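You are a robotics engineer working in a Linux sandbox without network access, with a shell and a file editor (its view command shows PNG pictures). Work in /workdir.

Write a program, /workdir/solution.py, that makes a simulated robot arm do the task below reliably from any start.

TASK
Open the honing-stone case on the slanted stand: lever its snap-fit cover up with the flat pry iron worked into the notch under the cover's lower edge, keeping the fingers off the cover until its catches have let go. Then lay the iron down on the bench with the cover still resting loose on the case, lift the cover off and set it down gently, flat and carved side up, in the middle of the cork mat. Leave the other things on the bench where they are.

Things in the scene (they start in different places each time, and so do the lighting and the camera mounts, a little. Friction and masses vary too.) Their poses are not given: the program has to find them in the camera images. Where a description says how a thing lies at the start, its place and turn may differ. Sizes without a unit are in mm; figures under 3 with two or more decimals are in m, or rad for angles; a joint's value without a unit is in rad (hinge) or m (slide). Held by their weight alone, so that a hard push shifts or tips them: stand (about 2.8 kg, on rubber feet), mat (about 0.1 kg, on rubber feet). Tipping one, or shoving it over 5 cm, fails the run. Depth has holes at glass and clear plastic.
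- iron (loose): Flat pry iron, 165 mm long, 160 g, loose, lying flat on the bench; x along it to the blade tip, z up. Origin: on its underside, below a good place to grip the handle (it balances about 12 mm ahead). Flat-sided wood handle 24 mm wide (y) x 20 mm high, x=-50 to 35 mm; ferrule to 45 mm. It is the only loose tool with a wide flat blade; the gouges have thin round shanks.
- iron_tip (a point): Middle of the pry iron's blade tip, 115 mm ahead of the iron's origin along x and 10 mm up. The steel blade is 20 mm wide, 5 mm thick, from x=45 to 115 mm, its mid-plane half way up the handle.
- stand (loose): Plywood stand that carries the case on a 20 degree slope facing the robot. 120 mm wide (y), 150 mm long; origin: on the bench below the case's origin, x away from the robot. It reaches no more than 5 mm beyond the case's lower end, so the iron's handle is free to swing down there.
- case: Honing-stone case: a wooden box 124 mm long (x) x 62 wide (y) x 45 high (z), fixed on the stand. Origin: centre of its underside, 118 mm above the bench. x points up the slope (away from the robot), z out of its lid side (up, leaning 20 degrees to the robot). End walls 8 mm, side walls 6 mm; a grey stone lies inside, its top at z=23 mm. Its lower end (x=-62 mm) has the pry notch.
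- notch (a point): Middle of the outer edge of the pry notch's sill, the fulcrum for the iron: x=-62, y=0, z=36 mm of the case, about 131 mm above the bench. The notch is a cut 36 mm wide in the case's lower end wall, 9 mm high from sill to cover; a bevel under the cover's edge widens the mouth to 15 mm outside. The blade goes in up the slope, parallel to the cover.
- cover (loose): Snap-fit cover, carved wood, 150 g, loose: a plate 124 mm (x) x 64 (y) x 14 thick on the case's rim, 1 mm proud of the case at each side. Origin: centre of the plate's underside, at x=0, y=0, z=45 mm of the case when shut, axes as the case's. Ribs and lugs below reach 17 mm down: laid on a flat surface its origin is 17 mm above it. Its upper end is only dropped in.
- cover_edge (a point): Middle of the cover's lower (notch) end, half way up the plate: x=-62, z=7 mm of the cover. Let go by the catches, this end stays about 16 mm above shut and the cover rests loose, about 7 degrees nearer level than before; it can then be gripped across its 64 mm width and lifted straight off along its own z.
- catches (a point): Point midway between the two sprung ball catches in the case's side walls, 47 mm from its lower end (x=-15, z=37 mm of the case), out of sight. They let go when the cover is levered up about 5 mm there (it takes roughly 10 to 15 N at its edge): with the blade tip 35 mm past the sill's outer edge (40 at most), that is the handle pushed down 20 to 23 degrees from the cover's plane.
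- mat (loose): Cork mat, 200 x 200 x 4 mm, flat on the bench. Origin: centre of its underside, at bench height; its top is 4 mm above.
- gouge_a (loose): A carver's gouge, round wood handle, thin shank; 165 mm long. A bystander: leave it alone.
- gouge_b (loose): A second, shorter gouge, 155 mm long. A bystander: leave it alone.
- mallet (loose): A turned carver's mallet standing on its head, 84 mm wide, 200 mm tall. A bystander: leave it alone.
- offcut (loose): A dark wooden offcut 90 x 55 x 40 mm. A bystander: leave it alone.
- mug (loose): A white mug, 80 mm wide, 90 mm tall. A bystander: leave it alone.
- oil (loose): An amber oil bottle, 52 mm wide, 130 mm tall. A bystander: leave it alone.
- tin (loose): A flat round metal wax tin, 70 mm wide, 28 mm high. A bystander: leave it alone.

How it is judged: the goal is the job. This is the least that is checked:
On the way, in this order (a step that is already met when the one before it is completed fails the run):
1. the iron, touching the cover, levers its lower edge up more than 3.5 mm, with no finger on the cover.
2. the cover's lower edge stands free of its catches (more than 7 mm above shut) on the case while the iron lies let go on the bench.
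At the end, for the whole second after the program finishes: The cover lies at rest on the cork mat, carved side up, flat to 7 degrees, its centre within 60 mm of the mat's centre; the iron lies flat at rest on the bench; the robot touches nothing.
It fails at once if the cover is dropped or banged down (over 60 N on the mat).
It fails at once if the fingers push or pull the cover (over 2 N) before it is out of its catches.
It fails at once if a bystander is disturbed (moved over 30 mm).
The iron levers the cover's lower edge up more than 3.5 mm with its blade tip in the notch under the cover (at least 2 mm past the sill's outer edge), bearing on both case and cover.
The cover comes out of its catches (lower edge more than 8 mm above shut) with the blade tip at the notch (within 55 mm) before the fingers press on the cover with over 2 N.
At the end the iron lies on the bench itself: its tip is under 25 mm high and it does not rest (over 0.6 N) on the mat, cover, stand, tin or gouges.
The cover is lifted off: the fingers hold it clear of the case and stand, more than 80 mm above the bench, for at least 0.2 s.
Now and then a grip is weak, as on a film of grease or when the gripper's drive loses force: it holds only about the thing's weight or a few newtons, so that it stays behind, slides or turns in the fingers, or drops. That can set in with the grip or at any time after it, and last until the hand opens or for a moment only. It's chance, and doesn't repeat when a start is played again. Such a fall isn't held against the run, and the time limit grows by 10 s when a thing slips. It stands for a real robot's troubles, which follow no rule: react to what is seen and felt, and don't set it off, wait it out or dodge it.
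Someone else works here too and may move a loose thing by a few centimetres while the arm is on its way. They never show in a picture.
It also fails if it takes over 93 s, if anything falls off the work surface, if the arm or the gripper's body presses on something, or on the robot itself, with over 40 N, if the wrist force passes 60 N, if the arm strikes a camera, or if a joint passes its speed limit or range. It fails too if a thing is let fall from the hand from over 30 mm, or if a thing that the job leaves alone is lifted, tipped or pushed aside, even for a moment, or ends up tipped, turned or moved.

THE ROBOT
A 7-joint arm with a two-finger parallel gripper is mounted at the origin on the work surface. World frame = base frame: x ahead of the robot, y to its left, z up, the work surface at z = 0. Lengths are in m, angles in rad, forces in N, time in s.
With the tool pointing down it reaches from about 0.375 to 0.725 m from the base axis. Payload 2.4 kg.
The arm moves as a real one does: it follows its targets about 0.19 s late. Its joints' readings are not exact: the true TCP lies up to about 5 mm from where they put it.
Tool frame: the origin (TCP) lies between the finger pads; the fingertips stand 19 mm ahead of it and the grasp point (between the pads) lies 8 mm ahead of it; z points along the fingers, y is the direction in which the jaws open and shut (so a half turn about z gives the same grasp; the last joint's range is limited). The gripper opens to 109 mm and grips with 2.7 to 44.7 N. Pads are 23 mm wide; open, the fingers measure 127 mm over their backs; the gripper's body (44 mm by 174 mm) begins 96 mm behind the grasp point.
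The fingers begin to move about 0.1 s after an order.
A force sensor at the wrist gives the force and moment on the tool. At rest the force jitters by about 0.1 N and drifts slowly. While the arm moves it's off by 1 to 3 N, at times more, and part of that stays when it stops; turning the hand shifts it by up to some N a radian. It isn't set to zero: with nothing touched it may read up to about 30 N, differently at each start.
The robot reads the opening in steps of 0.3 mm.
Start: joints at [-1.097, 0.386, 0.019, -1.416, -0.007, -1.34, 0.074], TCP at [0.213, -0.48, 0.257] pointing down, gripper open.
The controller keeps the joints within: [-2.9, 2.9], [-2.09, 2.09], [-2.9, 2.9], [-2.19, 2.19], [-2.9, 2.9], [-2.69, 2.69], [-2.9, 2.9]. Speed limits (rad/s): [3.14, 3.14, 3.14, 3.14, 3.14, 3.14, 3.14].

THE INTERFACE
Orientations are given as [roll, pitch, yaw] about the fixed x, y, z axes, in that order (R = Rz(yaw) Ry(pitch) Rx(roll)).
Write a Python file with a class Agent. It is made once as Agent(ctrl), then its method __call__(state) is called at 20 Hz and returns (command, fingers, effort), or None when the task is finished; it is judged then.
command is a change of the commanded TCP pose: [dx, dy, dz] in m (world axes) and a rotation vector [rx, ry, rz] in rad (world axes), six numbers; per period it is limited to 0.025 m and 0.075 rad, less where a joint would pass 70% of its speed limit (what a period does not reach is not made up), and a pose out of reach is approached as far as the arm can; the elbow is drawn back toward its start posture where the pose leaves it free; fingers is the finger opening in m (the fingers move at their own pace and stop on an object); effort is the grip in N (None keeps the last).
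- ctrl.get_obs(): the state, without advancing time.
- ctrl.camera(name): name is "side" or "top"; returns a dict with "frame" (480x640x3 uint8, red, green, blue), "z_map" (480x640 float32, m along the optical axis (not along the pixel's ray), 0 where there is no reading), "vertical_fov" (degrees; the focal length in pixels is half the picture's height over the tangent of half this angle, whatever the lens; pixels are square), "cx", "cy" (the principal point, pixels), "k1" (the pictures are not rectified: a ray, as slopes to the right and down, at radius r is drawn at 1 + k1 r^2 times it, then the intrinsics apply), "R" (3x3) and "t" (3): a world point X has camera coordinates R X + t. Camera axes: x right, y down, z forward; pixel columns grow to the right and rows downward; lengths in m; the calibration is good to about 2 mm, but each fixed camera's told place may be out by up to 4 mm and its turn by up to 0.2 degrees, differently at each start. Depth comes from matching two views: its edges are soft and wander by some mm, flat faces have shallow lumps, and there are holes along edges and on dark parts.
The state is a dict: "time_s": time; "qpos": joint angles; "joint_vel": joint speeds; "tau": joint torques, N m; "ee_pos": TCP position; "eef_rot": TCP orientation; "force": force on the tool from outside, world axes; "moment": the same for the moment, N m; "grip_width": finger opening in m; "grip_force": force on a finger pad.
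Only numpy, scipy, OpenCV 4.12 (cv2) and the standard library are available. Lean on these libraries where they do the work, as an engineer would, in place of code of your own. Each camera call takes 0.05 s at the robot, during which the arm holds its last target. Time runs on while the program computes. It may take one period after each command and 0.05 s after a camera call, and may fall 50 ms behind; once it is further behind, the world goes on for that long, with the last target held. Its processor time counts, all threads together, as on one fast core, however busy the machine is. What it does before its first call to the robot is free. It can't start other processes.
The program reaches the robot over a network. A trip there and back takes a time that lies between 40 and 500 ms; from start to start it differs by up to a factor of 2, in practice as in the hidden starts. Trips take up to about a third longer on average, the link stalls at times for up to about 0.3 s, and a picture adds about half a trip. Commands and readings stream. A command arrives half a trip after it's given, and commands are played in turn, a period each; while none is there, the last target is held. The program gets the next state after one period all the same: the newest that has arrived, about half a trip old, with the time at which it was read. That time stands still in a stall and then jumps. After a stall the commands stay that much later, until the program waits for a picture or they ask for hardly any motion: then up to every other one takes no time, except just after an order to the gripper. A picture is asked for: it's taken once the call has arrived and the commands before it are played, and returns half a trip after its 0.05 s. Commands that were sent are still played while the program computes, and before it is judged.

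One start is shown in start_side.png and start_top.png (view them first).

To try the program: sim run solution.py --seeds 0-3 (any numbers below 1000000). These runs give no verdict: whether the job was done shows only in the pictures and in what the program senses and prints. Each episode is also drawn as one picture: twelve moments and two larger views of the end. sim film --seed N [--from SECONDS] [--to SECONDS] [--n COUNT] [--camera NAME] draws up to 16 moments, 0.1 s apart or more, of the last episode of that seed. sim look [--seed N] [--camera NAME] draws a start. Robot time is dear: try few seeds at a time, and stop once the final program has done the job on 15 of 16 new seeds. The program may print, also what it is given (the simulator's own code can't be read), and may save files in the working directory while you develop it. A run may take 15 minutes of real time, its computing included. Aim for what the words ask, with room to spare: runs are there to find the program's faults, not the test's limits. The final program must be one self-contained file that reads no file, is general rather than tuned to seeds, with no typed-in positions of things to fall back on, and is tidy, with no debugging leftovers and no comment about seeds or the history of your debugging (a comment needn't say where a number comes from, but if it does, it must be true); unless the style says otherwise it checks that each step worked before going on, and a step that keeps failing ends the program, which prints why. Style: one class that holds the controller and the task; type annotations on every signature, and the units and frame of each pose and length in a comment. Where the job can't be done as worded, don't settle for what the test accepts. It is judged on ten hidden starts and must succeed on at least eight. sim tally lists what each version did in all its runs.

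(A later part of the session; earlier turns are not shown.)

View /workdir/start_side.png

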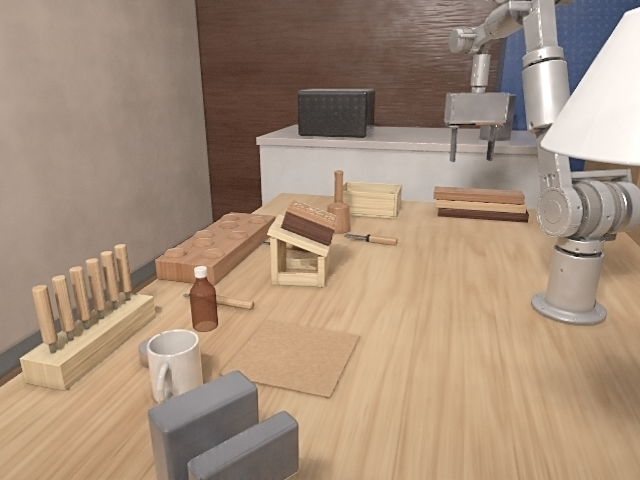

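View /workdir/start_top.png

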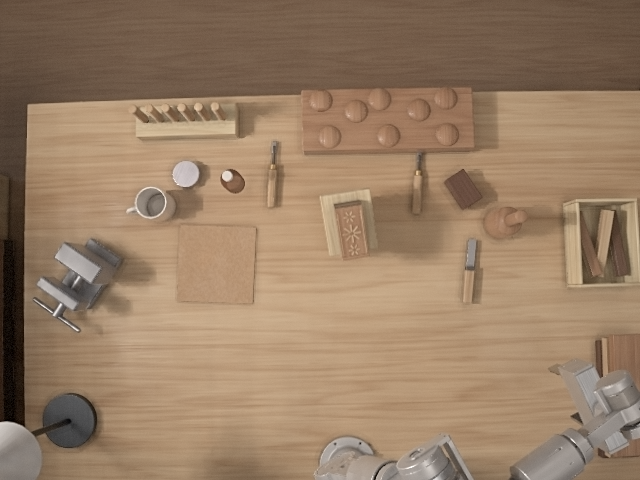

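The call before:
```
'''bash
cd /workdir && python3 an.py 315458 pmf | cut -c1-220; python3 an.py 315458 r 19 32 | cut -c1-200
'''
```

```text
0.00 _survey [ 214.4 -478.8  254.9] [0. 0. 0.] w108.9 g0 held [0. 0. 0.] -0.0 ao [0. 0. 0.] so [0. 0. 0.]
0.03 _pry_cover/_fetch_iron/_locate_iron/_travel/_move [ 214.4 -478.8  254.9] [-0.   0.   0.3] w108.9 g0 held [0. 0. 0.] -0.0 ao [0. 0. 0.] so [0. 0. 0.]
2.00 _pry_cover/_fetch_iron/_locate_iron/_travel/_move/_settle [ 326.3 -298.3  123.4] [0.2 0.3 0.5] w64.0 g0 held [0. 0. 0.] -0.0 ao [0. 0. 0.] so [0. 0. 0.]
3.11 _pry_cover/_fetch_iron/_pick_iron/_travel/_move [ 352.9 -253.1   87.4] [ 0.6  0.4 -0.1] w64.0 g0 held [0. 0. 0.] -0.0 ao [0. 0. 0.] so [0. 0. 0.]
4.35 _pry_cover/_fetch_iron/_pick_iron/_travel/_move/_settle [ 428.8 -256.1   72.6] [0.1 0.6 0.1] w64.0 g0 held [0. 0. 0.] -0.0 ao [0. 0. 0.] so [0. 0. 0.]
4.85 _pry_cover/_fetch_iron/_pick_iron/_move [ 434.4 -255.7   57.2] [ 0.3  0.3 -0.5] w64.0 g0 held [0. 0. 0.] -0.0 ao [0. 0. 0.] so [0. 0. 0.]
5.59 _pry_cover/_fetch_iron/_pick_iron/_move/_settle [ 434.4 -255.6   36.1] [ 0.8  0.2 -0.5] w64.0 g0 held [0. 0. 0.] -0.0 ao [0. 0. 0.] so [0. 0. 0.]
6.09 _pry_cover/_fetch_iron/_pick_iron/_probe [ 434.  -255.4   29.4] [ 0.1  0.2 -0.3] w64.0 g0 held [0. 0. 0.] -0.0 ao [0. 0. 0.] so [0. 0. 0.]
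7.14 _pry_cover/_fetch_iron/_pick_iron/_probe/_back_off [ 434.3 -255.6   24.3] [0.4 1.2 3.4] w64.0 g2 held [0. 0. 0.] -0.0 ao [0. 0. 0.] so [0. 0. 0.]
7.20 _pry_cover/_fetch_iron/_pick_iron/_lift_iron/_move [ 434.3 -255.6   24.2] [0.6 1.2 5.6] w64.0 g3 held [0. 0. 0.] -0.0 ao [0.  0.  2.4] so [0. 0. 0.]
7.45 _pry_cover/_fetch_iron/_pick_iron/_lift_iron/_grip [ 434.2 -255.5   24.2] [1.2 0.6 5.8] w64.0 g3 held [0. 0. 0.] -0.0 ao [0.  0.  2.4] so [0. 0. 0.]
7.69 _pry_cover/_fetch_iron/_pick_iron/_lift_iron/_grip/_wait [ 433.1 -254.9   24.8] [ 0.1  0.2 -0. ] w58.1 g0 held [0. 0. 0.] -0.0 ao [0.  0.  2.4] so [0. 0. 0.]
8.34 _pry_cover/_fetch_iron/_pick_iron/_lift_iron/_move [ 434.1 -255.4   27.2] [ 0.7  0.2 -1.7] w23.7 g44 held [-5.7  0.  28.4] 20.0 ao [0.  0.  2.4] so [0. 0. 0.]
9.14 _pry_cover/_line_up/_travel/_move [ 416.  -249.    63.5] [ 0.2  0.4 -0.9] w23.7 g44 held [-5.7  0.  28.4] 20.0 ao [0.  0.  2.4] so [0. 0. 0.]
10.94 _pry_cover/_line_up/_travel/_move/_settle [445.3  35.3 130.2] [ 0.5 -0.   0.6] w23.7 g44 held [-5.7  0.  28.4] 20.0 ao [0.  0.  2.4] so [0. 0. 0.]
11.55 _pry_cover/_line_up/_move_blade/_move [448.4  56.9 134.8] [ 0.2  0.6 -1.9] w23.7 g44 held [-5.7  0.  28.4] 20.0 ao [ 0.1 -0.4  2.4] so [11.6  1.6 10.6]
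12.97 _pry_cover/_line_up/_move_blade/_move/_settle [478.7  61.2 148.8] [ 0.6  1.  -1.4] w23.7 g44 held [-5.7  0.  28.4] 20.0 ao [ 0.1 -0.4  2.4] so [11.6  1.6 10.6]
13.62 _pry_cover/_line_up/_probe [482.3  61.6 144.7] [ 0.2  0.7 -0.9] w23.7 g44 held [-5.7  0.  28.4] 20.0 ao [ 0.1 -0.4  2.4] so [11.6  1.6 10.6]
15.72 _pry_cover/_line_up/_probe/_back_off [486.1  62.1 134.9] [-1.   1.1  0.3] w23.7 g44 held [-5.7  0.  28.4] 20.0 ao [ 0.1 -0.4  2.4] so [11.6  1.6 10.6]
15.78 _pry_cover/_line_up/_move_blade/_move [486.2  62.1 134.8] [-1.9  0.8  0.9] w23.7 g44 held [-2.9  0.  28.1] 23.0 ao [ 0.1 -0.4  2.4] so [11.6  1.6 10.6]
17.13 _pry_cover/_line_up/_move_blade/_move/_settle [470.1  59.9 121.1] [ 0.2  0.3 -1.7] w23.7 g44 held [-2.9  0.  28.1] 23.0 ao [ 0.1 -0.4  2.4] so [11.6  1.6 10.6]
17.68 _pry_cover/_insert/_mean_force [477.4  61.2 115.8] [ 0.1  0.8 -1.5] w23.7 g44 held [-2.9  0.  28.1] 23.0 ao [ 0.1 -0.4  2.4] so [11.6  1.6 10.6]
17.88 _pry_cover/_insert [477.6  60.7 115.9] [-0.2  1.1 -1.7] w23.7 g44 held [-2.9  0.  28.1] 23.0 ao [ 0.1 -0.4  2.4] so [11.6  1.6 10.6]
21.12 _pry_cover/_insert/_wait [508.8  65.4 127.4] [-0.2  0.7 -1.5] w23.7 g44 held [-2.9  0.  28.1] 23.0 ao [ 0.1 -0.4  2.4] so [11.6  1.6 10.6]
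21.43 _pry_cover/_lever/_mean_force [513.3  66.  129. ] [-0.1  0.4 -1.4] w23.7 g44 held [-2.9  0.  28.1] 23.0 ao [ 0.1 -0.4  2.4] so [11.6  1.6 10.6]
21.62 _pry_cover/_lever [513.8  66.1 129.2] [-0.   0.5 -1.5] w23.7 g44 held [-2.9  0.  28.1] 23.0 ao [ 0.1 -0.4  2.4] so [11.6  1.6 10.6]
27.48 _wait [528.1  68.1  96. ] [-0.   1.  -1.2] w23.7 g44 held [-2.9  0.  28.1] 23.0 ao [ 0.1 -0.4  2.4] so [11.6  1.6 10.6]
27.88 _pry_cover/_withdraw/_move [528.   67.9  94.2] [-2.8  0.7  2.3] w23.7 g44 held [-2.9  0.  28.1] 23.0 ao [ 0.1 -0.4  2.4] so [11.6  1.6 10.6]
30.43 _pry_cover/_withdraw/_move/_settle [470.4  59.9  94.6] [ 0.4  0.9 -1.3] w23.7 g44 held [-2.9  0.  28.1] 23.0 ao [ 0.1 -0.4  2.4] so [11.6  1.6 10.6]
31.02 _stow_iron/_lay_iron_down/_travel/_move [454.8  57.7  88.2] [-0.2  0.6 -1.6] w23.7 g44 held [-2.9  0.  28.1] 23.0 ao [ 0.1 -0.4  2.4] so [11.6  1.6 10.6]
32.25 _stow_iron/_lay_iron_down/_travel/_move/_settle [470.7 -14.2  65.3] [-0.5  0.3 -2.3] w23.7 g44 held [-2.9  0.  28.1] 23.0 ao [ 0.1 -0.4  2.4] so [11.6  1.6 10.6]
32.92 _stow_iron/_lay_iron_down/_lower_onto/_mean_force [474.2 -41.1  57.3] [-0.2  0.9 -1.6] w23.7 g44 held [-2.9  0.  28.1] 23.0 ao [ 0.1 -0.4  2.4] so [11.6  1.6 10.6]
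33.10 _stow_iron/_lay_iron_down/_lower_onto/_move [474.4 -41.2  57.1] [-0.1  0.7 -1.4] w23.7 g44 held [-2.9  0.  28.1] 23.0 ao [ 0.1 -0.4  2.4] so [11.6  1.6 10.6]
34.02 _stow_iron/_lay_iron_down/_lower_onto/_move/_settle [474.  -41.3  41.1] [-0.7  1.  -1.5] w23.7 g44 held [-2.9  0.  28.1] 23.0 ao [ 0.1 -0.4  2.4] so [11.6  1.6 10.6]
34.57 _stow_iron/_lay_iron_down/_lower_onto [473.9 -41.3  32.3] [ 0.4  0.6 -1.9] w23.7 g44 held [-2.9  0.  28.1] 23.0 ao [ 0.1 -0.4  2.4] so [11.6  1.6 10.6]
36.07 _stow_iron/_lay_iron_down/_lower_onto/_back_off [473.9 -41.3  26. ] [-0.2  0.3  0.9] w23.7 g44 held [-2.9  0.  28.1] 23.0 ao [ 0.1 -0.4  2.4] so [11.6  1.6 10.6]
36.12 _stow_iron/_lay_iron_down/_lower_onto/_wait [473.9 -41.3  26. ] [-0.3  0.5  3.2] w23.7 g44 held [-2.9  0.  28.1] 23.0 ao [ 0.1 -0.4  2.4] so [11.6  1.6 10.6]
36.42 _stow_iron/_lay_iron_down/_release [473.8 -41.3  25.8] [ 1.1  0.6 10.3] w23.7 g44 held [-2.9  0.  28.1] 23.0 ao [ 0.1 -0.4  2.4] so [11.6  1.6 10.6]
37.02 _stow_iron/_search/_stand_back/_move [473.7 -40.9  25.5] [-0.1  1.  -0.5] w56.6 g0 held [-2.9  0.  28.1] 23.0 ao [ 0.1 -0.4  2.4] so [11.6  1.6 10.6]
38.42 _stow_iron/_search/_stand_back/_move/_settle [351.8 -31.6 227.3] [-0.6  0.3 -2. ] w64.0 g0 held [-2.9  0.  28.1] 23.0 ao [ 0.1 -0.4  2.4] so [11.6  1.6 10.6]
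39.16 _move_cover/_fetch_cover/_travel/_move [299.3 -26.5 260.1] [-0.4  0.7 -0. ] w64.0 g0 held [-2.9  0.  28.1] 23.0 ao [ 0.1 -0.4  2.4] so [11.6  1.6 10.6]
41.27 _move_cover/_fetch_cover/_travel/_move/_settle [597.8  78.3 230.5] [ 0.8  2.  -1.1] w100.0 g0 held [-2.9  0.  28.1] 23.0 ao [ 0.1 -0.4  2.4] so [11.6  1.6 10.6]
41.91 _move_cover/_fetch_cover/_move [622.4  81.5 229.3] [ 0.1  0.9 -0.1] w100.0 g0 held [-2.9  0.  28.1] 23.0 ao [ 0.1 -0.4  2.4] so [11.6  1.6 10.6]
43.17 _move_cover/_fetch_cover/_move/_settle [630.1  82.6 195.4] [-0.2  0.6  0.4] w100.0 g0 held [-2.9  0.  28.1] 23.0 ao [ 0.1 -0.4  2.4] so [11.6  1.6 10.6]
43.67 _move_cover/_fetch_cover/_grip [632.3  82.9 185.4] [-0.   0.8  0.3] w100.0 g0 held [-2.9  0.  28.1] 23.0 ao [ 0.1 -0.4  2.4] so [11.6  1.6 10.6]
43.97 _move_cover/_fetch_cover/_grip/_wait [632.1  82.8 185.2] [0.2 0.6 0.5] w97.7 g0 held [-2.9  0.  28.1] 23.0 ao [ 0.1 -0.4  2.4] so [11.6  1.6 10.6]
44.42 _move_cover/_fetch_cover/_move [631.8  83.7 184.9] [-0.3  1.8  0.7] w63.8 g30 held [ 0.1  0.  14.7] -0.0 ao [ 0.1 -0.4  2.4] so [11.6  1.6 10.6]
45.77 _move_cover/_set_cover_down/_travel/_move [623.8  80.6 223.8] [-0.5  1.  -2.2] w63.8 g30 held [ 0.1  0.  14.7] -0.0 ao [ 0.1 -0.4  2.4] so [11.6  1.6 10.6]
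47.97 _move_cover/_set_cover_down/_travel/_move/_settle [430.4 246.9  94.1] [-0.8  1.4 -2.3] w63.8 g30 held [ 0.1  0.  14.7] -0.0 ao [ 0.1 -0.4  2.4] so [11.6  1.6 10.6]
48.67 _move_cover/_set_cover_down/_lower_onto/_mean_force [430.5 244.5  68.1] [ 0.2  1.3 -2.1] w63.8 g30 held [ 0.1  0.  14.7] -0.0 ao [ 0.1 -0.4  2.4] so [11.6  1.6 10.6]
49.03 _move_cover/_set_cover_down/_lower_onto/_move [430.8 244.6  68.1] [-0.3  1.  -2. ] w63.8 g30 held [ 0.1  0.  14.7] -0.0 ao [ 0.1 -0.4  2.4] so [11.6  1.6 10.6]
49.98 _move_cover/_set_cover_down/_lower_onto/_move/_settle [431.1 244.9  49.3] [-0.7  1.1 -1.6] w63.8 g30 held [ 0.1  0.  14.7] -0.0 ao [ 0.1 -0.4  2.4] so [11.6  1.6 10.6]
50.52 _move_cover/_set_cover_down/_lower_onto [430.9 244.7  43.2] [ 0.3  0.8 -1.7] w63.8 g30 held [ 0.1  0.  14.7] -0.0 ao [ 0.1 -0.4  2.4] so [11.6  1.6 10.6]
51.27 _move_cover/_set_cover_down/_lower_onto/_back_off [430.8 244.7  41.1] [-0.9  0.8  1.5] w63.8 g30 held [ 0.1  0.  14.7] -0.0 ao [ 0.1 -0.4  2.4] so [11.6  1.6 10.6]
51.33 _move_cover/_set_cover_down/_lower_onto/_wait [430.9 244.7  41. ] [-1.   0.6  2.8] w63.8 g30 held [ 0.1  0.  14.7] -0.0 ao [ 0.1 -0.4  2.4] so [11.6  1.6 10.6]
51.67 _move_cover/_set_cover_down/_release [430.8 244.6  41. ] [-1.4  0.6  1.6] w63.8 g30 held [ 0.1  0.  14.7] -0.0 ao [ 0.1 -0.4  2.4] so [11.6  1.6 10.6]
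52.08 _move_cover/_check_cover/_search/_stand_back/_move [432.1 245.1  41.6] [-0.1  0.5  0. ] w85.9 g0 held [ 0.1  0.  14.7] -0.0 ao [ 0.1 -0.4  2.4] so [11.6  1.6 10.6]
53.41 _move_cover/_check_cover/_search/_stand_back/_move/_settle [290.6 164.4 245.5] [-2.9  1.9  0.9] w90.0 g0 held [ 0.1  0.  14.7] -0.0 ao [ 0.1 -0.4  2.4] so [11.6  1.6 10.6]
54.12  [261.5 147.9 260.1] [ 0.2  1.2 -0.3] w90.0 g0 held [ 0.1  0.  14.7] -0.0 ao [ 0.1 -0.4  2.4] so [11.6  1.6 10.6]
0.0 0 CARVING 0.63 [-51.6  -6.2] 6.9
0.0 0 CARVING 0.69 [1. 1.] 1.7
0.0 0 CARVING 0.72 [-0.  -0.4] 0.0
0.0 0 MAT 0.91 [-19.2 245.5] -8.4
0.0 0 WHOLE_BLADE 0.95 [  78.1 -292.1] -22.5
0.0 0 WHOLE_BLADE 0.96 [-1.1  1.9] 3.4
3.1 1 WHOLE_BLADE 0.96 [0. 0.] 0.0
3.1 1 WHOLE_BLADE 0.96 [0. 0.] -1.1
11.6 2 CARVING 0.66 [-49.4  -8. ] 6.9
11.6 2 CARVING 0.68 [0. 0.] 1.7
11.6 2 CARVING 0.72 [-0.4  0.4] 0.0
11.6 3 CASE_SIDE 0.98 [14.  6.] -0.0
11.6 3 CASE_SIDE 0.97 [0.6 0. ] -0.0
11.6 2 BLADE_END 0.96 [ 1. -0.] 0.0
11.6 2 BLADE_END 0.96 [0.  0.4] 0.0
31.0 4 COVER_SIDE 0.92 [-2.9  2.1] -1.5
39.2 5 WHOLE_BLADE 0.93 [124.2 -53.9] -4.5
39.2 5 WHOLE_BLADE 0.96 [-1.  1.] -1.1
39.2 5 MAT 0.90 [-0.  0.] 2.3
39.2 6 CARVING 0.69 [0. 0.] -0.0
39.2 6 CARVING 0.71 [0.6 0. ] -0.0
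39.2 7 CASE_SIDE 0.97 [14.  6.] -0.0
39.2 7 CASE_SIDE 0.97 [0.6 0. ] -0.0
41.9 8 CASE_SIDE 0.97 [15.  6.] -0.0
41.9 8 CASE_SIDE 0.97 [-0.3 -0. ] -0.0
48.7 9 MAT 0.52 [ 0.2 -4. ] 2.3
54.1 10 CARVING 0.17 [12. -2.] -0.0
54.1 10 CARVING 0.18 [-3.   0.6] -0.0
54.1 10 CARVING 0.60 [-1.   1.8] 28.8
54.1 10 CARVING 0.65 [-0.   0.6] 0.9
54.1 11 MAT 0.77 [-0.  0.] -2.3
17.97 {'depth': -2.9, 'gap': 2.8, 'along': -0.2, 'normal': -0.3} [-0.04, 0.03, -0.06] q4 -1.73 q6 -0.99 w23.7
18.12 {'depth': -1.9, 'gap': 2.8, 'along': -0.2, 'normal': -0.4} [-0.02, 0.04, -0.04] q4 -1.73 q6 -0.99 w23.7
18.28 {'depth': -0.8, 'gap': 2.8, 'along': -0.4, 'normal': 0.3} [-0.04, 0.03, -0.06] q4 -1.73 q6 -1.00 w23.7
18.43 {'depth': 0.2, 'gap': 2.8, 'along': -0.5, 'normal': 0.6} [-0.02, 0.03, -0.06] q4 -1.73 q6 -1.00 w23.7
18.57 {'depth': 1.3, 'gap': 2.8, 'along': -0.0, 'normal': -0.2} [-0.04, 0.04, -0.05] q4 -1.72 q6 -1.00 w23.7
18.73 {'depth': 2.3, 'gap': 2.8, 'along': 0.1, 'normal': -0.2} [-0.04, 0.05, -0.05] q4 -1.72 q6 -1.00 w23.7
18.88 {'depth': 3.4, 'gap': 2.8, 'along': 0.1, 'normal': -0.6} [-0.03, 0.05, -0.05] q4 -1.72 q6 -1.01 w23.7
19.02 {'depth': 4.4, 'gap': 2.8, 'along': -0.4, 'normal': -0.4} [0.0, 0.03, -0.06] q4 -1.71 q6 -1.01 w23.7
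19.18 {'depth': 5.5, 'gap': 2.8, 'along': -0.7, 'normal': -0.6} [-0.02, 0.04, -0.06] q4 -1.71 q6 -1.01 w23.7
19.29 {'depth': 6.5, 'gap': 2.8, 'along': -0.2, 'normal': -0.2} [-0.03, 0.03, -0.06] q4 -1.71 q6 -1.01 w23.7
19.48 {'depth': 7.5, 'gap': 2.8, 'along': -0.1, 'normal': -0.5} [-0.02, 0.04, -0.06] q4 -1.70 q6 -1.01 w23.7
19.63 {'depth': 9.1, 'gap': 2.8, 'along': -0.7, 'normal': -0.3} [-0.03, 0.04, -0.06] q4 -1.70 q6 -1.02 w23.7
19.78 {'depth': 11.8, 'gap': 2.8, 'along': -0.4, 'normal': 0.1} [-0.03, 0.03, -0.05] q4 -1.70 q6 -1.02 w23.7
19.93 {'depth': 14.5, 'gap': 2.8, 'along': -0.0, 'normal': 0.1} [-0.02, 0.03, -0.06] q4 -1.69 q6 -1.02 w23.7
20.07 {'depth': 17.2, 'gap': 2.8, 'along': 0.5, 'normal': 0.2} [-0.03, 0.04, -0.06] q4 -1.69 q6 -1.02 w23.7
20.23 {'depth': 20.0, 'gap': 2.8, 'along': 0.3, 'normal': 0.0} [-0.03, 0.05, -0.05] q4 -1.68 q6 -1.03 w23.7
20.38 {'depth': 22.7, 'gap': 2.8, 'along': -0.4, 'normal': 0.4} [-0.02, 0.04, -0.06] q4 -1.67 q6 -1.04 w23.7
20.52 {'depth': 25.4, 'gap': 2.8, 'along': -0.5, 'normal': -0.5} [-0.02, 0.05, -0.07] q4 -1.66 q6 -1.04 w23.7
20.67 {'depth': 28.1, 'gap': 2.8, 'along': -0.3, 'normal': -0.3} [-0.02, 0.05, -0.05] q4 -1.65 q6 -1.05 w23.7
20.83 {'depth': 30.8, 'gap': 2.8, 'along': 0.2, 'normal': -0.5} [-0.02, 0.03, -0.06] q4 -1.64 q6 -1.05 w23.7
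20.98 {'depth': 33.5, 'gap': 2.8, 'along': -0.6, 'normal': -0.7} [-0.03, 0.03, -0.07] q4 -1.63 q6 -1.06 w23.7
21.12 {'depth': 35.0, 'gap': 2.8, 'along': -0.0, 'normal': 0.1} [-0.03, 0.04, -0.05] q4 -1.62 q6 -1.06 w23.7
21.28 {'depth': 35.0, 'gap': 2.8, 'along': -0.0, 'normal': 0.1} [-0.04, 0.04, -0.05] q4 -1.61 q6 -1.07 w23.7
21.43 {'gap': 2.8} [-0.03, 0.02, -0.06] q4 -1.61 q6 -1.07 w23.7
21.57 {'gap': 2.8} [-0.02, 0.03, -0.06] q4 -1.61 q6 -1.08 w23.7
21.73 {'gap': 2.3, 'angle': 0.0, 'bearing': 0.2} [-0.02, 0.03, -0.06] q4 -1.61 q6 -1.08 w23.7
21.88 {'gap': 1.7, 'angle': 0.0, 'bearing': 0.1} [-0.02, 0.02, -0.06] q4 -1.60 q6 -1.08 w23.7
22.02 {'gap': 1.2, 'angle': 0.0, 'bearing': 0.2} [-0.04, 0.02, -0.06] q4 -1.60 q6 -1.08 w23.7
22.18 {'gap': 0.7, 'angle': 0.0, 'bearing': -0.4} [-0.01, 0.03, -0.06] q4 -1.60 q6 -1.07 w23.7
22.33 {'gap': 0.1, 'angle': 0.0, 'bearing': -0.2} [-0.03, 0.03, -0.05] q4 -1.60 q6 -1.07 w23.7
22.48 {'gap': -0.4, 'angle': 0.0, 'bearing': 0.1} [-0.02, 0.04, -0.05] q4 -1.60 q6 -1.07 w23.7
22.62 {'gap': -0.9, 'angle': 0.0, 'bearing': 0.6} [-0.04, 0.02, -0.05] q4 -1.60 q6 -1.07 w23.7
22.77 {'gap': -1.4, 'angle': 0.0, 'bearing': -0.1} [-0.04, 0.04, -0.05] q4 -1.60 q6 -1.07 w23.7
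22.93 {'gap': -1.8, 'angle': 0.0, 'bearing': 1.9} [-0.04, 0.05, -0.04] q4 -1.60 q6 -1.07 w23.7
23.08 {'gap': -2.1, 'angle': 0.5, 'bearing': 3.5} [-0.02, 0.01, -0.05] q4 -1.60 q6 -1.07 w23.7
23.23 {'gap': -2.3, 'angle': 1.8, 'bearing': 4.6} [0.01, -0.03, -0.05] q4 -1.60 q6 -1.07 w23.7
23.38 {'gap': -2.3, 'angle': 3.2, 'bearing': 8.3} [0.1, 0.13, -0.0] q4 -1.61 q6 -1.06 w23.7
23.53 {'gap': -2.3, 'angle': 4.5, 'bearing': 8.1} [0.16, 0.09, 0.04] q4 -1.63 q6 -1.03 w23.7
23.68 {'gap': -2.3, 'angle': 5.9, 'bearing': 7.7} [0.16, 0.09, 0.04] q4 -1.65 q6 -1.00 w23.7
23.83 {'gap': -2.3, 'angle': 7.2, 'bearing': 6.8} [0.18, 0.07, 0.05] q4 -1.67 q6 -0.96 w23.7
23.98 {'gap': -2.4, 'angle': 8.6, 'bearing': 4.2} [0.15, 0.04, 0.03] q4 -1.70 q6 -0.92 w23.7
24.13 {'gap': -2.7, 'angle': 8.7, 'bearing': 1.5} [-0.0, 0.08, -0.04] q4 -1.72 q6 -0.88 w23.7
24.27 {'gap': -3.2, 'angle': 8.7, 'bearing': 0.4} [-0.03, 0.15, -0.06] q4 -1.75 q6 -0.85 w23.7
24.43 {'gap': -3.8, 'angle': 8.7, 'bearing': -0.3} [-0.06, 0.24, -0.05] q4 -1.76 q6 -0.83 w23.7
24.58 {'gap': -4.3, 'angle': 8.7, 'bearing': -0.1} [-0.08, 0.25, -0.04] q4 -1.76 q6 -0.82 w23.7
24.72 {'gap': -4.9, 'angle': 8.7, 'bearing': -0.6} [-0.07, 0.25, -0.07] q4 -1.76 q6 -0.82 w23.7
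24.88 {'gap': -5.5, 'angle': 8.7, 'bearing': -0.4} [-0.08, 0.29, -0.05] q4 -1.76 q6 -0.82 w23.7
< truncated lines 138-166 >
...3, 0.03, -0.04] w23.7 g44.0
20.23 ['_pry_cover', '_insert', '_tick'] [499.6  64.3 124. ] [493.7  63.  121.9] [ 0.3  1.2 -1.3] [-0.03, 0.05, -0.05] w23.7 g44.0
20.32 ['_pry_cover', '_insert', '_tick'] [501.3  64.5 124.6] [495.4  63.3 122.5] [-0.5  1.2 -1.4] [-0.04, 0.05, -0.05] w23.7 g44.0
20.43 ['_pry_cover', '_insert', '_tick'] [502.9  64.7 125.2] [497.2  63.6 123.2] [-0.2  0.9 -1.6] [-0.03, 0.05, -0.05] w23.7 g44.0
20.52 ['_pry_cover', '_insert', '_tick'] [504.6  65.  125.9] [498.7  63.9 123.7] [-0.2  0.6 -2. ] [-0.02, 0.05, -0.07] w23.7 g44.0
20.62 ['_pry_cover', '_insert', '_tick'] [506.3  65.2 126.5] [500.4  64.2 124.3] [ 0.1  0.5 -1.7] [-0.01, 0.04, -0.07] w23.7 g44.0
20.73 ['_pry_cover', '_insert', '_tick'] [508.   65.5 127.1] [502.2  64.5 125. ] [-0.   0.8 -1.8] [-0.02, 0.04, -0.07] w23.7 g44.0
20.83 ['_pry_cover', '_insert', '_tick'] [509.6  65.7 127.7] [503.9  64.7 125.6] [ 0.5  0.2 -1.8] [-0.02, 0.03, -0.06] w23.7 g44.0
20.93 ['_pry_cover', '_insert', '_tick'] [511.3  65.9 128.3] [505.6  64.9 126.2] [ 0.   0.8 -1.8] [-0.01, 0.04, -0.06] w23.7 g44.0
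21.02 ['_pry_cover', '_insert', '_tick'] [513.   66.2 128.9] [507.1  65.1 126.8] [-0.3  0.9 -1.7] [-0.03, 0.03, -0.05] w23.7 g44.0
21.12 ['_pry_cover', '_insert', '_wait'] [513.6  66.3 129.2] [508.8  65.4 127.4] [-0.2  0.7 -1.5] [-0.03, 0.04, -0.05] w23.7 g44.0
21.23 ['_pry_cover', '_insert', '_wait'] [513.6  66.3 129.2] [510.4  65.6 128. ] [-0.3  0.7 -1.3] [-0.03, 0.02, -0.05] w23.7 g44.0
21.33 ['_pry_cover', '_insert', '_wait'] [513.6  66.3 129.2] [512.2  65.9 128.6] [ 0.1  0.5 -1.2] [-0.02, 0.04, -0.05] w23.7 g44.0
21.43 ['_lever', '_mean_force', '_tick'] [513.6  66.3 129.2] [513.3  66.  129. ] [-0.1  0.4 -1.4] [-0.03, 0.02, -0.06] w23.7 g44.0
21.52 ['_lever', '_mean_force', '_tick'] [513.6  66.3 129.2] [513.7  66.1 129.2] [-0.1  0.4 -1.7] [-0.02, 0.03, -0.06] w23.7 g44.0
21.62 ['_pry_cover', '_lever', '_tick'] [513.6  66.3 129.2] [513.8  66.1 129.2] [-0.   0.5 -1.5] [-0.03, 0.03, -0.07] w23.7 g44.0
21.73 ['_pry_cover', '_lever', '_tick'] [513.7  66.3 128.8] [513.9  66.1 129.3] [-0.3  0.3 -1.4] [-0.02, 0.03, -0.06] w23.7 g44.0
21.83 ['_pry_cover', '_lever', '_tick'] [513.8  66.3 128.5] [513.9  66.1 129.3] [-0.1  0.6 -1.7] [-0.02, 0.03, -0.07] w23.7 g44.0
21.93 ['_pry_cover', '_lever', '_tick'] [514.   66.3 128.1] [513.9  66.1 129.2] [-0.4  0.6 -1.5] [-0.03, 0.03, -0.07] w23.7 g44.0
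22.02 ['_pry_cover', '_lever', '_tick'] [514.1  66.3 127.8] [513.9  66.1 129. ] [-0.5  0.8 -1.4] [-0.04, 0.02, -0.06] w23.7 g44.0
22.13 ['_pry_cover', '_lever', '_tick'] [514.2  66.3 127.5] [514.1  66.1 128.7] [-0.1  0.4 -1.4] [-0.02, 0.03, -0.06] w23.7 g44.0
22.23 ['_pry_cover', '_lever', '_tick'] [514.3  66.4 127.1] [514.3  66.2 128.4] [-0.3  0.6 -1.6] [-0.02, 0.03, -0.07] w23.7 g44.0
22.33 ['_pry_cover', '_lever', '_tick'] [514.4  66.4 126.8] [514.5  66.2 128.1] [ 0.1  0.8 -1.6] [-0.03, 0.03, -0.05] w23.7 g44.0
22.43 ['_pry_cover', '_lever', '_tick'] [514.6  66.4 126.5] [514.7  66.2 127.8] [-0.2  0.7 -1.4] [-0.03, 0.03, -0.06] w23.7 g44.0
22.53 ['_pry_cover', '_lever', '_tick'] [514.7  66.4 126.1] [514.8  66.2 127.4] [ 0.1  0.9 -1. ] [-0.03, 0.03, -0.05] w23.7 g44.0
22.62 ['_pry_cover', '_lever', '_tick'] [514.8  66.4 125.8] [515.   66.2 127.1] [-0.5  0.9 -1.1] [-0.04, 0.02, -0.05] w23.7 g44.0
22.73 ['_pry_cover', '_lever', '_tick'] [514.9  66.4 125.5] [515.2  66.3 126.8] [-0.   0.9 -1.1] [-0.04, 0.03, -0.05] w23.7 g44.0
22.82 ['_pry_cover', '_lever', '_tick'] [515.   66.5 125.2] [515.3  66.3 126.6] [-0.2  0.8 -0.6] [-0.04, 0.05, -0.05] w23.7 g44.0
22.93 ['_pry_cover', '_lever', '_tick'] [515.1  66.5 124.9] [515.3  66.3 126.4] [-0.7  0.6  0.2] [-0.04, 0.05, -0.04] w23.7 g44.0
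23.02 ['_pry_cover', '_lever', '_tick'] [515.2  66.5 124.7] [515.3  66.3 126.1] [-0.8  0.9  1.2] [-0.02, 0.03, -0.05] w23.7 g44.0
23.12 ['_pry_cover', '_lever', '_tick'] [515.3  66.5 123.9] [515.4  66.3 126. ] [-0.9  0.5  2.3] [0.0, -0.0, -0.05] w23.7 g44.0
23.23 ['_pry_cover', '_lever', '_tick'] [515.5  66.5 122.8] [515.4  66.3 125.8] [-1.4  0.5  2.9] [0.01, -0.03, -0.05] w23.7 g44.0
23.32 ['_pry_cover', '_lever', '_tick'] [515.7  66.6 121.7] [515.5  66.3 125.3] [-2.3  0.2  4.6] [-0.01, 0.15, -0.04] w23.7 g44.0
23.43 ['_pry_cover', '_lever', '_tick'] [515.9  66.6 120.6] [515.9  66.5 123.2] [-3.4  1.7  5.9] [0.11, 0.06, 0.02] w23.7 g44.0
23.53 ['_pry_cover', '_lever', '_tick'] [516.1  66.6 119.6] [516.1  66.4 122. ] [-3.5  2.1  5.9] [0.16, 0.09, 0.04] w23.7 g44.0
23.62 ['_pry_cover', '_lever', '_tick'] [516.3  66.6 118.5] [516.4  66.5 121. ] [-2.7  1.6  6. ] [0.16, 0.11, 0.05] w23.7 g44.0
23.73 ['_pry_cover', '_lever', '_tick'] [516.6  66.7 117.5] [516.5  66.5 119.8] [-2.8  1.6  4.8] [0.16, 0.08, 0.05] w23.7 g44.0
23.83 ['_pry_cover', '_lever', '_tick'] [516.8  66.7 116.4] [516.8  66.6 118.6] [-2.4  1.4  4.9] [0.18, 0.07, 0.05] w23.7 g44.0
23.92 ['_pry_cover', '_lever', '_tick'] [517.1  66.7 115.4] [516.9  66.6 117.8] [-1.7  1.9  3.7] [0.19, 0.06, 0.04] w23.7 g44.0
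24.03 ['_pry_cover', '_lever', '_tick'] [517.4  66.8 114.3] [517.   66.4 116.6] [-0.7  1.8  1.2] [0.07, 0.05, 0.01] w23.7 g44.0
24.13 ['_pry_cover', '_lever', '_tick'] [517.5  66.8 113.9] [517.   66.1 115.6] [-0.1  1.   0.1] [-0.0, 0.08, -0.04] w23.7 g44.0
24.23 ['_pry_cover', '_lever', '_tick'] [517.7  66.8 113.7] [517.   66.1 114.7] [-0.4  0.6 -1.1] [-0.05, 0.14, -0.05] w23.7 g44.0
24.32 ['_pry_cover', '_lever', '_tick'] [517.8  66.9 113.4] [517.2  66.2 114.1] [-0.1  1.  -1.3] [-0.04, 0.17, -0.06] w23.7 g44.0
24.43 ['_pry_cover', '_lever', '_tick'] [518.   66.9 113.1] [517.3  66.4 113.7] [-0.1  0.8 -1.8] [-0.06, 0.24, -0.05] w23.7 g44.0
24.52 ['_pry_cover', '_lever', '_tick'] [518.2  66.9 112.7] [517.6  66.6 113.4] [ 0.1  1.  -1.9] [-0.07, 0.23, -0.05] w23.7 g44.0
24.62 ['_pry_cover', '_lever', '_tick'] [518.4  66.9 112.4] [518.   66.7 113.4] [ 0.1  0.5 -1.6] [-0.08, 0.24, -0.05] w23.7 g44.0
24.72 ['_pry_cover', '_lever', '_tick'] [518.6  67.  112.1] [518.2  66.7 113.4] [ 0.3  0.5 -2. ] [-0.07, 0.25, -0.07] w23.7 g44.0
24.82 ['_pry_cover', '_lever', '_tick'] [518.7  67.  111.7] [518.4  66.7 113.5] [-0.2  0.5 -2.2] [-0.08, 0.27, -0.06] w23.7 g44.0
24.93 ['_pry_cover', '_lever', '_tick'] [518.9  67.  111.4] [518.6  66.7 113.5] [-0.2  0.9 -1.7] [-0.09, 0.28, -0.06] w23.7 g44.0
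25.02 ['_pry_cover', '_lever', '_tick'] [519.1  67.  111.1] [518.8  66.8 113.5] [-0.4  0.8 -1.8] [-0.08, 0.29, -0.06] w23.7 g44.0
25.13 ['_pry_cover', '_lever', '_tick'] [519.3  67.1 110.8] [519.   66.8 113. ] [-1.1  0.5  1. ] [-0.05, 0.19, -0.04] w23.7 g44.0
25.23 ['_pry_cover', '_lever', '_tick'] [519.5  67.1 110.1] [519.1  66.6 112.5] [-1.5  0.9  3.2] [-0.02, 0.07, -0.03] w23.7 g44.0
25.33 ['_pry_cover', '_lever', '_tick'] [519.9  67.2 109.1] [519.3  66.6 112.1] [-2.5  0.9  5.1] [-0.0, 0.05, -0.04] w23.7 g44.0
25.43 ['_pry_cover', '_lever', '_tick'] [520.3  67.2 108.1] [519.5  66.7 112. ] [-5.5  0.4  5.8] [-0.06, 0.47, -0.04] w23.7 g44.0
25.53 ['_pry_cover', '_lever', '_tick'] [520.7  67.3 107.1] [520.   66.8 110.4] [-5.3 -0.1  7.4] [-0.0, 0.41, -0.01] w23.7 g44.0
25.62 ['_pry_cover', '_lever', '_tick'] [521.1  67.3 106.2] [520.4  66.8 109.2] [-5.9  0.6  8.5] [-0.0, 0.44, 0.01] w23.7 g44.0
25.73 ['_pry_cover', '_lever', '_tick'] [521.5  67.4 105.2] [520.8  66.9 108.2] [-5.7  0.3  8.1] [-0.01, 0.5, 0.01] w23.7 g44.0
25.83 ['_pry_cover', '_lever', '_tick'] [522.   67.4 104.2] [521.2  66.9 107. ] [-5.7  1.   8.4] [-0.02, 0.55, -0.0] w23.7 g44.0
25.93 ['_pry_cover', '_lever', '_tick'] [522.4  67.5 103.3] [521.5  67.  106.1] [-6.3  0.7  8.5] [-0.03, 0.54, -0.01] w23.7 g44.0
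26.02 ['_pry_cover', '_lever', '_tick'] [522.9  67.6 102.3] [521.8  67.  105. ] [-6.   0.8  8.4] [-0.03, 0.58, 0.0] w23.7 g44.0
26.13 ['_pry_cover', '_lever', '_tick'] [523.4  67.6 101.4] [522.3  67.2 103.9] [-6.2  0.6  7.4] [-0.04, 0.55, -0.01] w23.7 g44.0
26.23 ['_pry_cover', '_lever', '_tick'] [523.9  67.7 100.5] [522.8  67.2 102.8] [-5.6  0.5  7.1] [-0.04, 0.51, -0.02] w23.7 g44.0
26.33 ['_pry_cover', '_lever', '_tick'] [524.4  67.8  99.5] [523.2  67.3 101.7] [-5.3  0.6  6. ] [-0.05, 0.48, -0.01] w23.7 g44.0
26.43 ['_pry_cover', '_lever', '_tick'] [524.9  67.9  98.6] [523.7  67.4 100.7] [-3.8  0.6  5.2] [-0.05, 0.45, 0.0] w23.7 g44.0
26.53 ['_pry_cover', '_lever', '_tick'] [525.5  67.9  97.7] [524.2  67.6  99.6] [-3.8  0.5  4.3] [-0.04, 0.44, -0.02] w23.7 g44.0
26.62 ['_pry_cover', '_lever', '_tick'] [526.   68.   96.8] [524.6  67.7  98.8] [-3.3 -0.   1.7] [-0.03, 0.45, -0.01] w23.7 g44.0
26.73 ['_pry_cover', '_lever', '_tick'] [526.6  68.1  95.9] [525.   67.8  97.9] [-1.6  1.   1.3] [-0.07, 0.48, -0.02] w23.7 g44.0
26.81 ['_pry_cover', '_lever', '_tick'] [526.9  68.1  95.5] [525.4  67.9  97.2] [-1.2  1.3 -1.2] [-0.07, 0.5, -0.03] w23.7 g44.0
26.93 ['_pry_cover', '_lever', '_tick'] [527.1  68.2  95.3] [526.2  68.   96.4] [ 0.3  0.7 -1.5] [-0.07, 0.35, -0.04] w23.7 g44.0
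27.02 ['_pry_cover', '_lever', '_tick'] [527.4  68.2  95. ] [527.   68.   96.1] [ 0.6  0.8 -1.3] [-0.09, 0.36, -0.05] w23.7 g44.0
27.13 ['_pry_cover', '_lever', '_tick'] [527.6  68.2  94.8] [527.3  68.   95.7] [-0.1  0.9 -1.5] [-0.09, 0.36, -0.05] w23.7 g44.0
27.23 ['_pry_cover', '_lever', '_tick'] [527.9  68.3  94.5] [527.6  68.1  95.7] [ 0.1  1.3 -1.6] [-0.07, 0.36, -0.05] w23.7 g44.0
27.32 ['_pry_cover', '_lever', '_tick'] [528.1  68.3  94.2] [527.9  68.1  95.8] [-0.4  0.9 -1.4] [-0.08, 0.36, -0.04] w23.7 g44.0
27.42 ['_pry_cover', '_lever', '_tick'] [528.4  68.4  94. ] [528.1  68.1  96. ] [-0.3  0.8 -1.2] [-0.08, 0.37, -0.04] w23.7 g44.0
27.52 ['_run', '_retry', '_wait'] [528.4  68.4  94. ] [528.1  68.1  95.9] [-0.1  1.1 -1.4] [-0.08, 0.35, -0.04] w23.7 g44.0
27.57 ['_run', '_retry', '_wait'] [528.4  68.4  94. ] [528.   68.1  95.5] [-0.3  1.  -1.4] [-0.09, 0.36, -0.04] w23.7 g44.0
27.57 ['_run', '_retry', '_wait'] [528.4  68.4  94. ] [528.   68.1  95.5] [-0.3  1.  -1.4] [-0.09, 0.36, -0.04] w23.7 g44.0
27.82 ['_run', '_retry', '_wait'] [528.4  68.4  94. ] [527.9  67.9  94.3] [-2.4  1.2  1.6] [-0.04, 0.26, -0.02] w23.7 g44.0
27.93 ['_withdraw', '_move', '_tick'] [527.9  68.3  94.7] [528.1  68.   94.2] [-2.8  0.8  2.5] [-0.04, 0.33, -0.01] w23.7 g44.0
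28.02 ['_withdraw', '_move', '_tick'] [526.6  68.1  96.6] [528.2  68.   94.1] [-3.4  0.5  2.8] [-0.04, 0.35, -0.0] w23.7 g44.0
28.12 ['_withdraw', '_move', '_tick'] [525.2  67.9  98.8] [528.2  68.   94. ] [-4.   0.5  3.1] [-0.05, 0.39, -0.01] w23.7 g44.0
28.23 ['_withdraw', '_move', '_tick'] [523.9  67.7 101. ] [528.3  68.   94. ] [-4.4  0.2  3.2] [-0.05, 0.44, -0.01] w23.7 g44.0
28.32 ['_withdraw', '_move', '_tick'] [522.7  67.5 103.3] [528.2  68.   94.1] [-4.8 -0.1  4. ] [-0.06, 0.42, -0.02] w23.7 g44.0
28.43 ['_withdraw', '_move', '_tick'] [521.5  67.4 105.6] [527.7  68.1  94.9] [-4.5  0.2  3. ] [-0.08, 0.41, -0.03] w23.7 g44.0
28.53 ['_withdraw', '_move', '_tick'] [520.5  67.2 108. ] [526.7  68.1  96.8] [-5.1 -0.3  3.9] [-0.09, 0.38, -0.06] w23.7 g44.0
28.63 ['_withdraw', '_move', '_tick'] [519.5  67.1 110.4] [525.7  67.9  98.8] [-5.7 -0.3  3.9] [-0.09, 0.37, -0.05] w23.7 g44.0
28.72 ['_withdraw', '_move', '_tick'] [518.7  67.  112.8] [524.7  67.7 100.6] [-5.7 -0.4  4.4] [-0.08, 0.35, -0.05] w23.7 g44.0
28.82 ['_withdraw', '_move', '_tick'] [517.7  66.8 115.1] [523.6  67.6 103.2] [-5.   0.2  5.2] [-0.08, 0.34, -0.04] w23.7 g44.0
28.93 ['_withdraw', '_move', '_tick'] [514.9  66.4 115.2] [522.5  67.4 105.8] [-4.3 -0.1  5.6] [-0.09, 0.32, -0.06] w23.7 g44.0
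29.03 ['_withdraw', '_move', '_tick'] [510.5  65.8 113.3] [521.6  67.2 108.3] [-5.2  0.8  5.8] [-0.07, 0.29, -0.06] w23.7 g44.0
29.13 ['_withdraw', '_move', '_tick'] [506.   65.2 111.2] [520.7  67.  110.8] [-4.3 -0.7  5.4] [-0.07, 0.28, -0.05] w23.7 g44.0
29.23 ['_withdraw', '_move', '_tick'] [501.5  64.5 109.2] [520.   66.8 113.2] [-4.9  0.4  6.5] [-0.07, 0.26, -0.05] w23.7 g44.0
29.33 ['_withdraw', '_move', '_tick'] [497.   63.9 107.2] [519.4  66.5 115.2] [-2.9  0.6  6.8] [0.04, 0.06, -0.0] w23.7 g44.0
29.43 ['_withdraw', '_move', '_tick'] [492.4  63.2 105.1] [519.2  66.5 115.9] [-1.8  0.5  6.3] [0.01, -0.18, -0.03] w23.7 g44.0
29.53 ['_withdraw', '_move', '_tick'] [487.9  62.6 103.1] [516.9  66.  115. ] [-1.3  0.6  7.7] [0.04, -0.36, -0.04] w23.7 g44.0
29.63 ['_withdraw', '_move', '_tick'] [483.4  62.  101.1] [512.5  65.1 112.4] [-1.4  0.8  6.7] [0.01, -0.31, -0.04] w23.7 g44.0
29.73 ['_withdraw', '_move', '_tick'] [478.9  61.3  99. ] [508.   64.3 110.1] [-1.2  1.3  6.1] [0.04, -0.33, -0.05] w23.7 g44.0
29.83 ['_withdraw', '_move', '_tick'] [474.4  60.7  97. ] [503.6  63.6 108. ] [-0.6  1.5  5.3] [0.02, -0.35, -0.05] w23.7 g44.0
29.93 ['_withdraw', '_move', '_tick'] [469.8  60.   95. ] [499.   62.9 105.9] [-1.   1.3  6.1] [0.01, -0.33, -0.04] w23.7 g44.0
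30.02 ['_withdraw', '_move', '_tick'] [465.3  59.4  92.9] [494.7  62.3 103.9] [-0.5  1.5  4.5] [0.01, -0.4, -0.05] w23.7 g44.0
30.13 ['_withdraw', '_move', '_tick'] [460.8  58.8  90.9] [487.7  61.5 101.3] [-0.5  1.6  4.4] [0.02, -0.3, -0.04] w23.7 g44.0
30.23 ['_withdraw', '_move', '_tick'] [456.5  58.1  88.9] [479.3  60.8  98.1] [-1.8  1.7 -0.5] [-0.09, 0.25, -0.05] w23.7 g44.0
30.32 ['_withdraw', '_move', '_tick'] [454.3  57.8  88. ] [475.1  60.5  96.4] [ 0.6  1.6 -1.1] [-0.05, 0.08, -0.05] w23.7 g44.0
30.43 ['_move', '_settle', '_tick'] [454.2  57.8  87.9] [470.4  59.9  94.6] [ 0.4  0.9 -1.3] [-0.05, 0.08, -0.05] w23.7 g44.0
30.53 ['_move', '_settle', '_tick'] [454.2  57.8  87.9] [466.   59.3  92.9] [ 0.4  1.1 -2.1] [-0.05, 0.1, -0.03] w23.7 g44.0
30.63 ['_move', '_settle', '_tick'] [454.2  57.8  87.9] [461.6  58.8  91.2] [ 0.7  1.4 -0.9] [-0.05, 0.09, -0.05] w23.7 g44.0
30.73 ['_move', '_settle', '_tick'] [454.2  57.8  87.9] [457.8  58.2  89.5] [ 0.1  1.3 -1.3] [-0.06, 0.11, -0.05] w23.7 g44.0
30.82 ['_move', '_settle', '_tick'] [454.2  57.8  87.9] [455.8  57.9  88.6] [-0.3  0.6 -1.4] [-0.03, 0.11, -0.05] w23.7 g44.0
30.92 ['_move', '_settle', '_tick'] [454.2  57.8  87.9] [455.1  57.8  88.3] [-0.1  0.8 -1.9] [-0.03, 0.09, -0.06] w23.7 g44.0
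31.02 ['_travel', '_move', '_tick'] [454.2  57.6  87.9] [454.8  57.7  88.2] [-0.2  0.6 -1.6] [-0.04, 0.09, -0.05] w23.7 g44.0
31.30 ['_travel', '_move', '_tick'] [454.8  54.7  87. ] [454.6  57.7  88.1] [ 0.1  0.6 -1.4] [-0.02, 0.1, -0.05] w23.7 g44.0
31.41 ['_travel', '_move', '_tick'] [456.5  45.9  84.2] [454.6  57.7  88. ] [ 0.3  0.6 -1.6] [-0.03, 0.1, -0.05] w23.7 g44.0
31.43 ['_travel', '_move', '_tick'] [459.2  32.4  80. ] [454.6  57.7  88.1] [ 0.5  0.5 -1.4] [-0.03, 0.09, -0.06] w23.7 g44.0
31.61 ['_travel', '_move', '_tick'] [462.   17.8  75.5] [454.4  55.2  87.9] [ 0.   1.  -0.7] [-0.03, 0.07, -0.06] w23.7 g44.0
31.70 ['_travel', '_move', '_tick'] [464.9   3.2  70.9] [455.3  51.   87. ] [ 0.5 -0.1 -2. ] [-0.05, 0.07, -0.05] w23.7 g44.0
31.82 ['_travel', '_move', '_tick'] [467.7 -11.4  66.4] [457.1  44.7  84.2] [ 0.9  1.1 -1.8] [0.0, 0.08, -0.04] w23.7 g44.0
31.91 ['_travel', '_move', '_tick'] [470.5 -25.5  62. ] [460.7  33.8  80.8] [-0.1  0.5 -0.4] [-0.02, -0.01, -0.06] w23.7 g44.0
```

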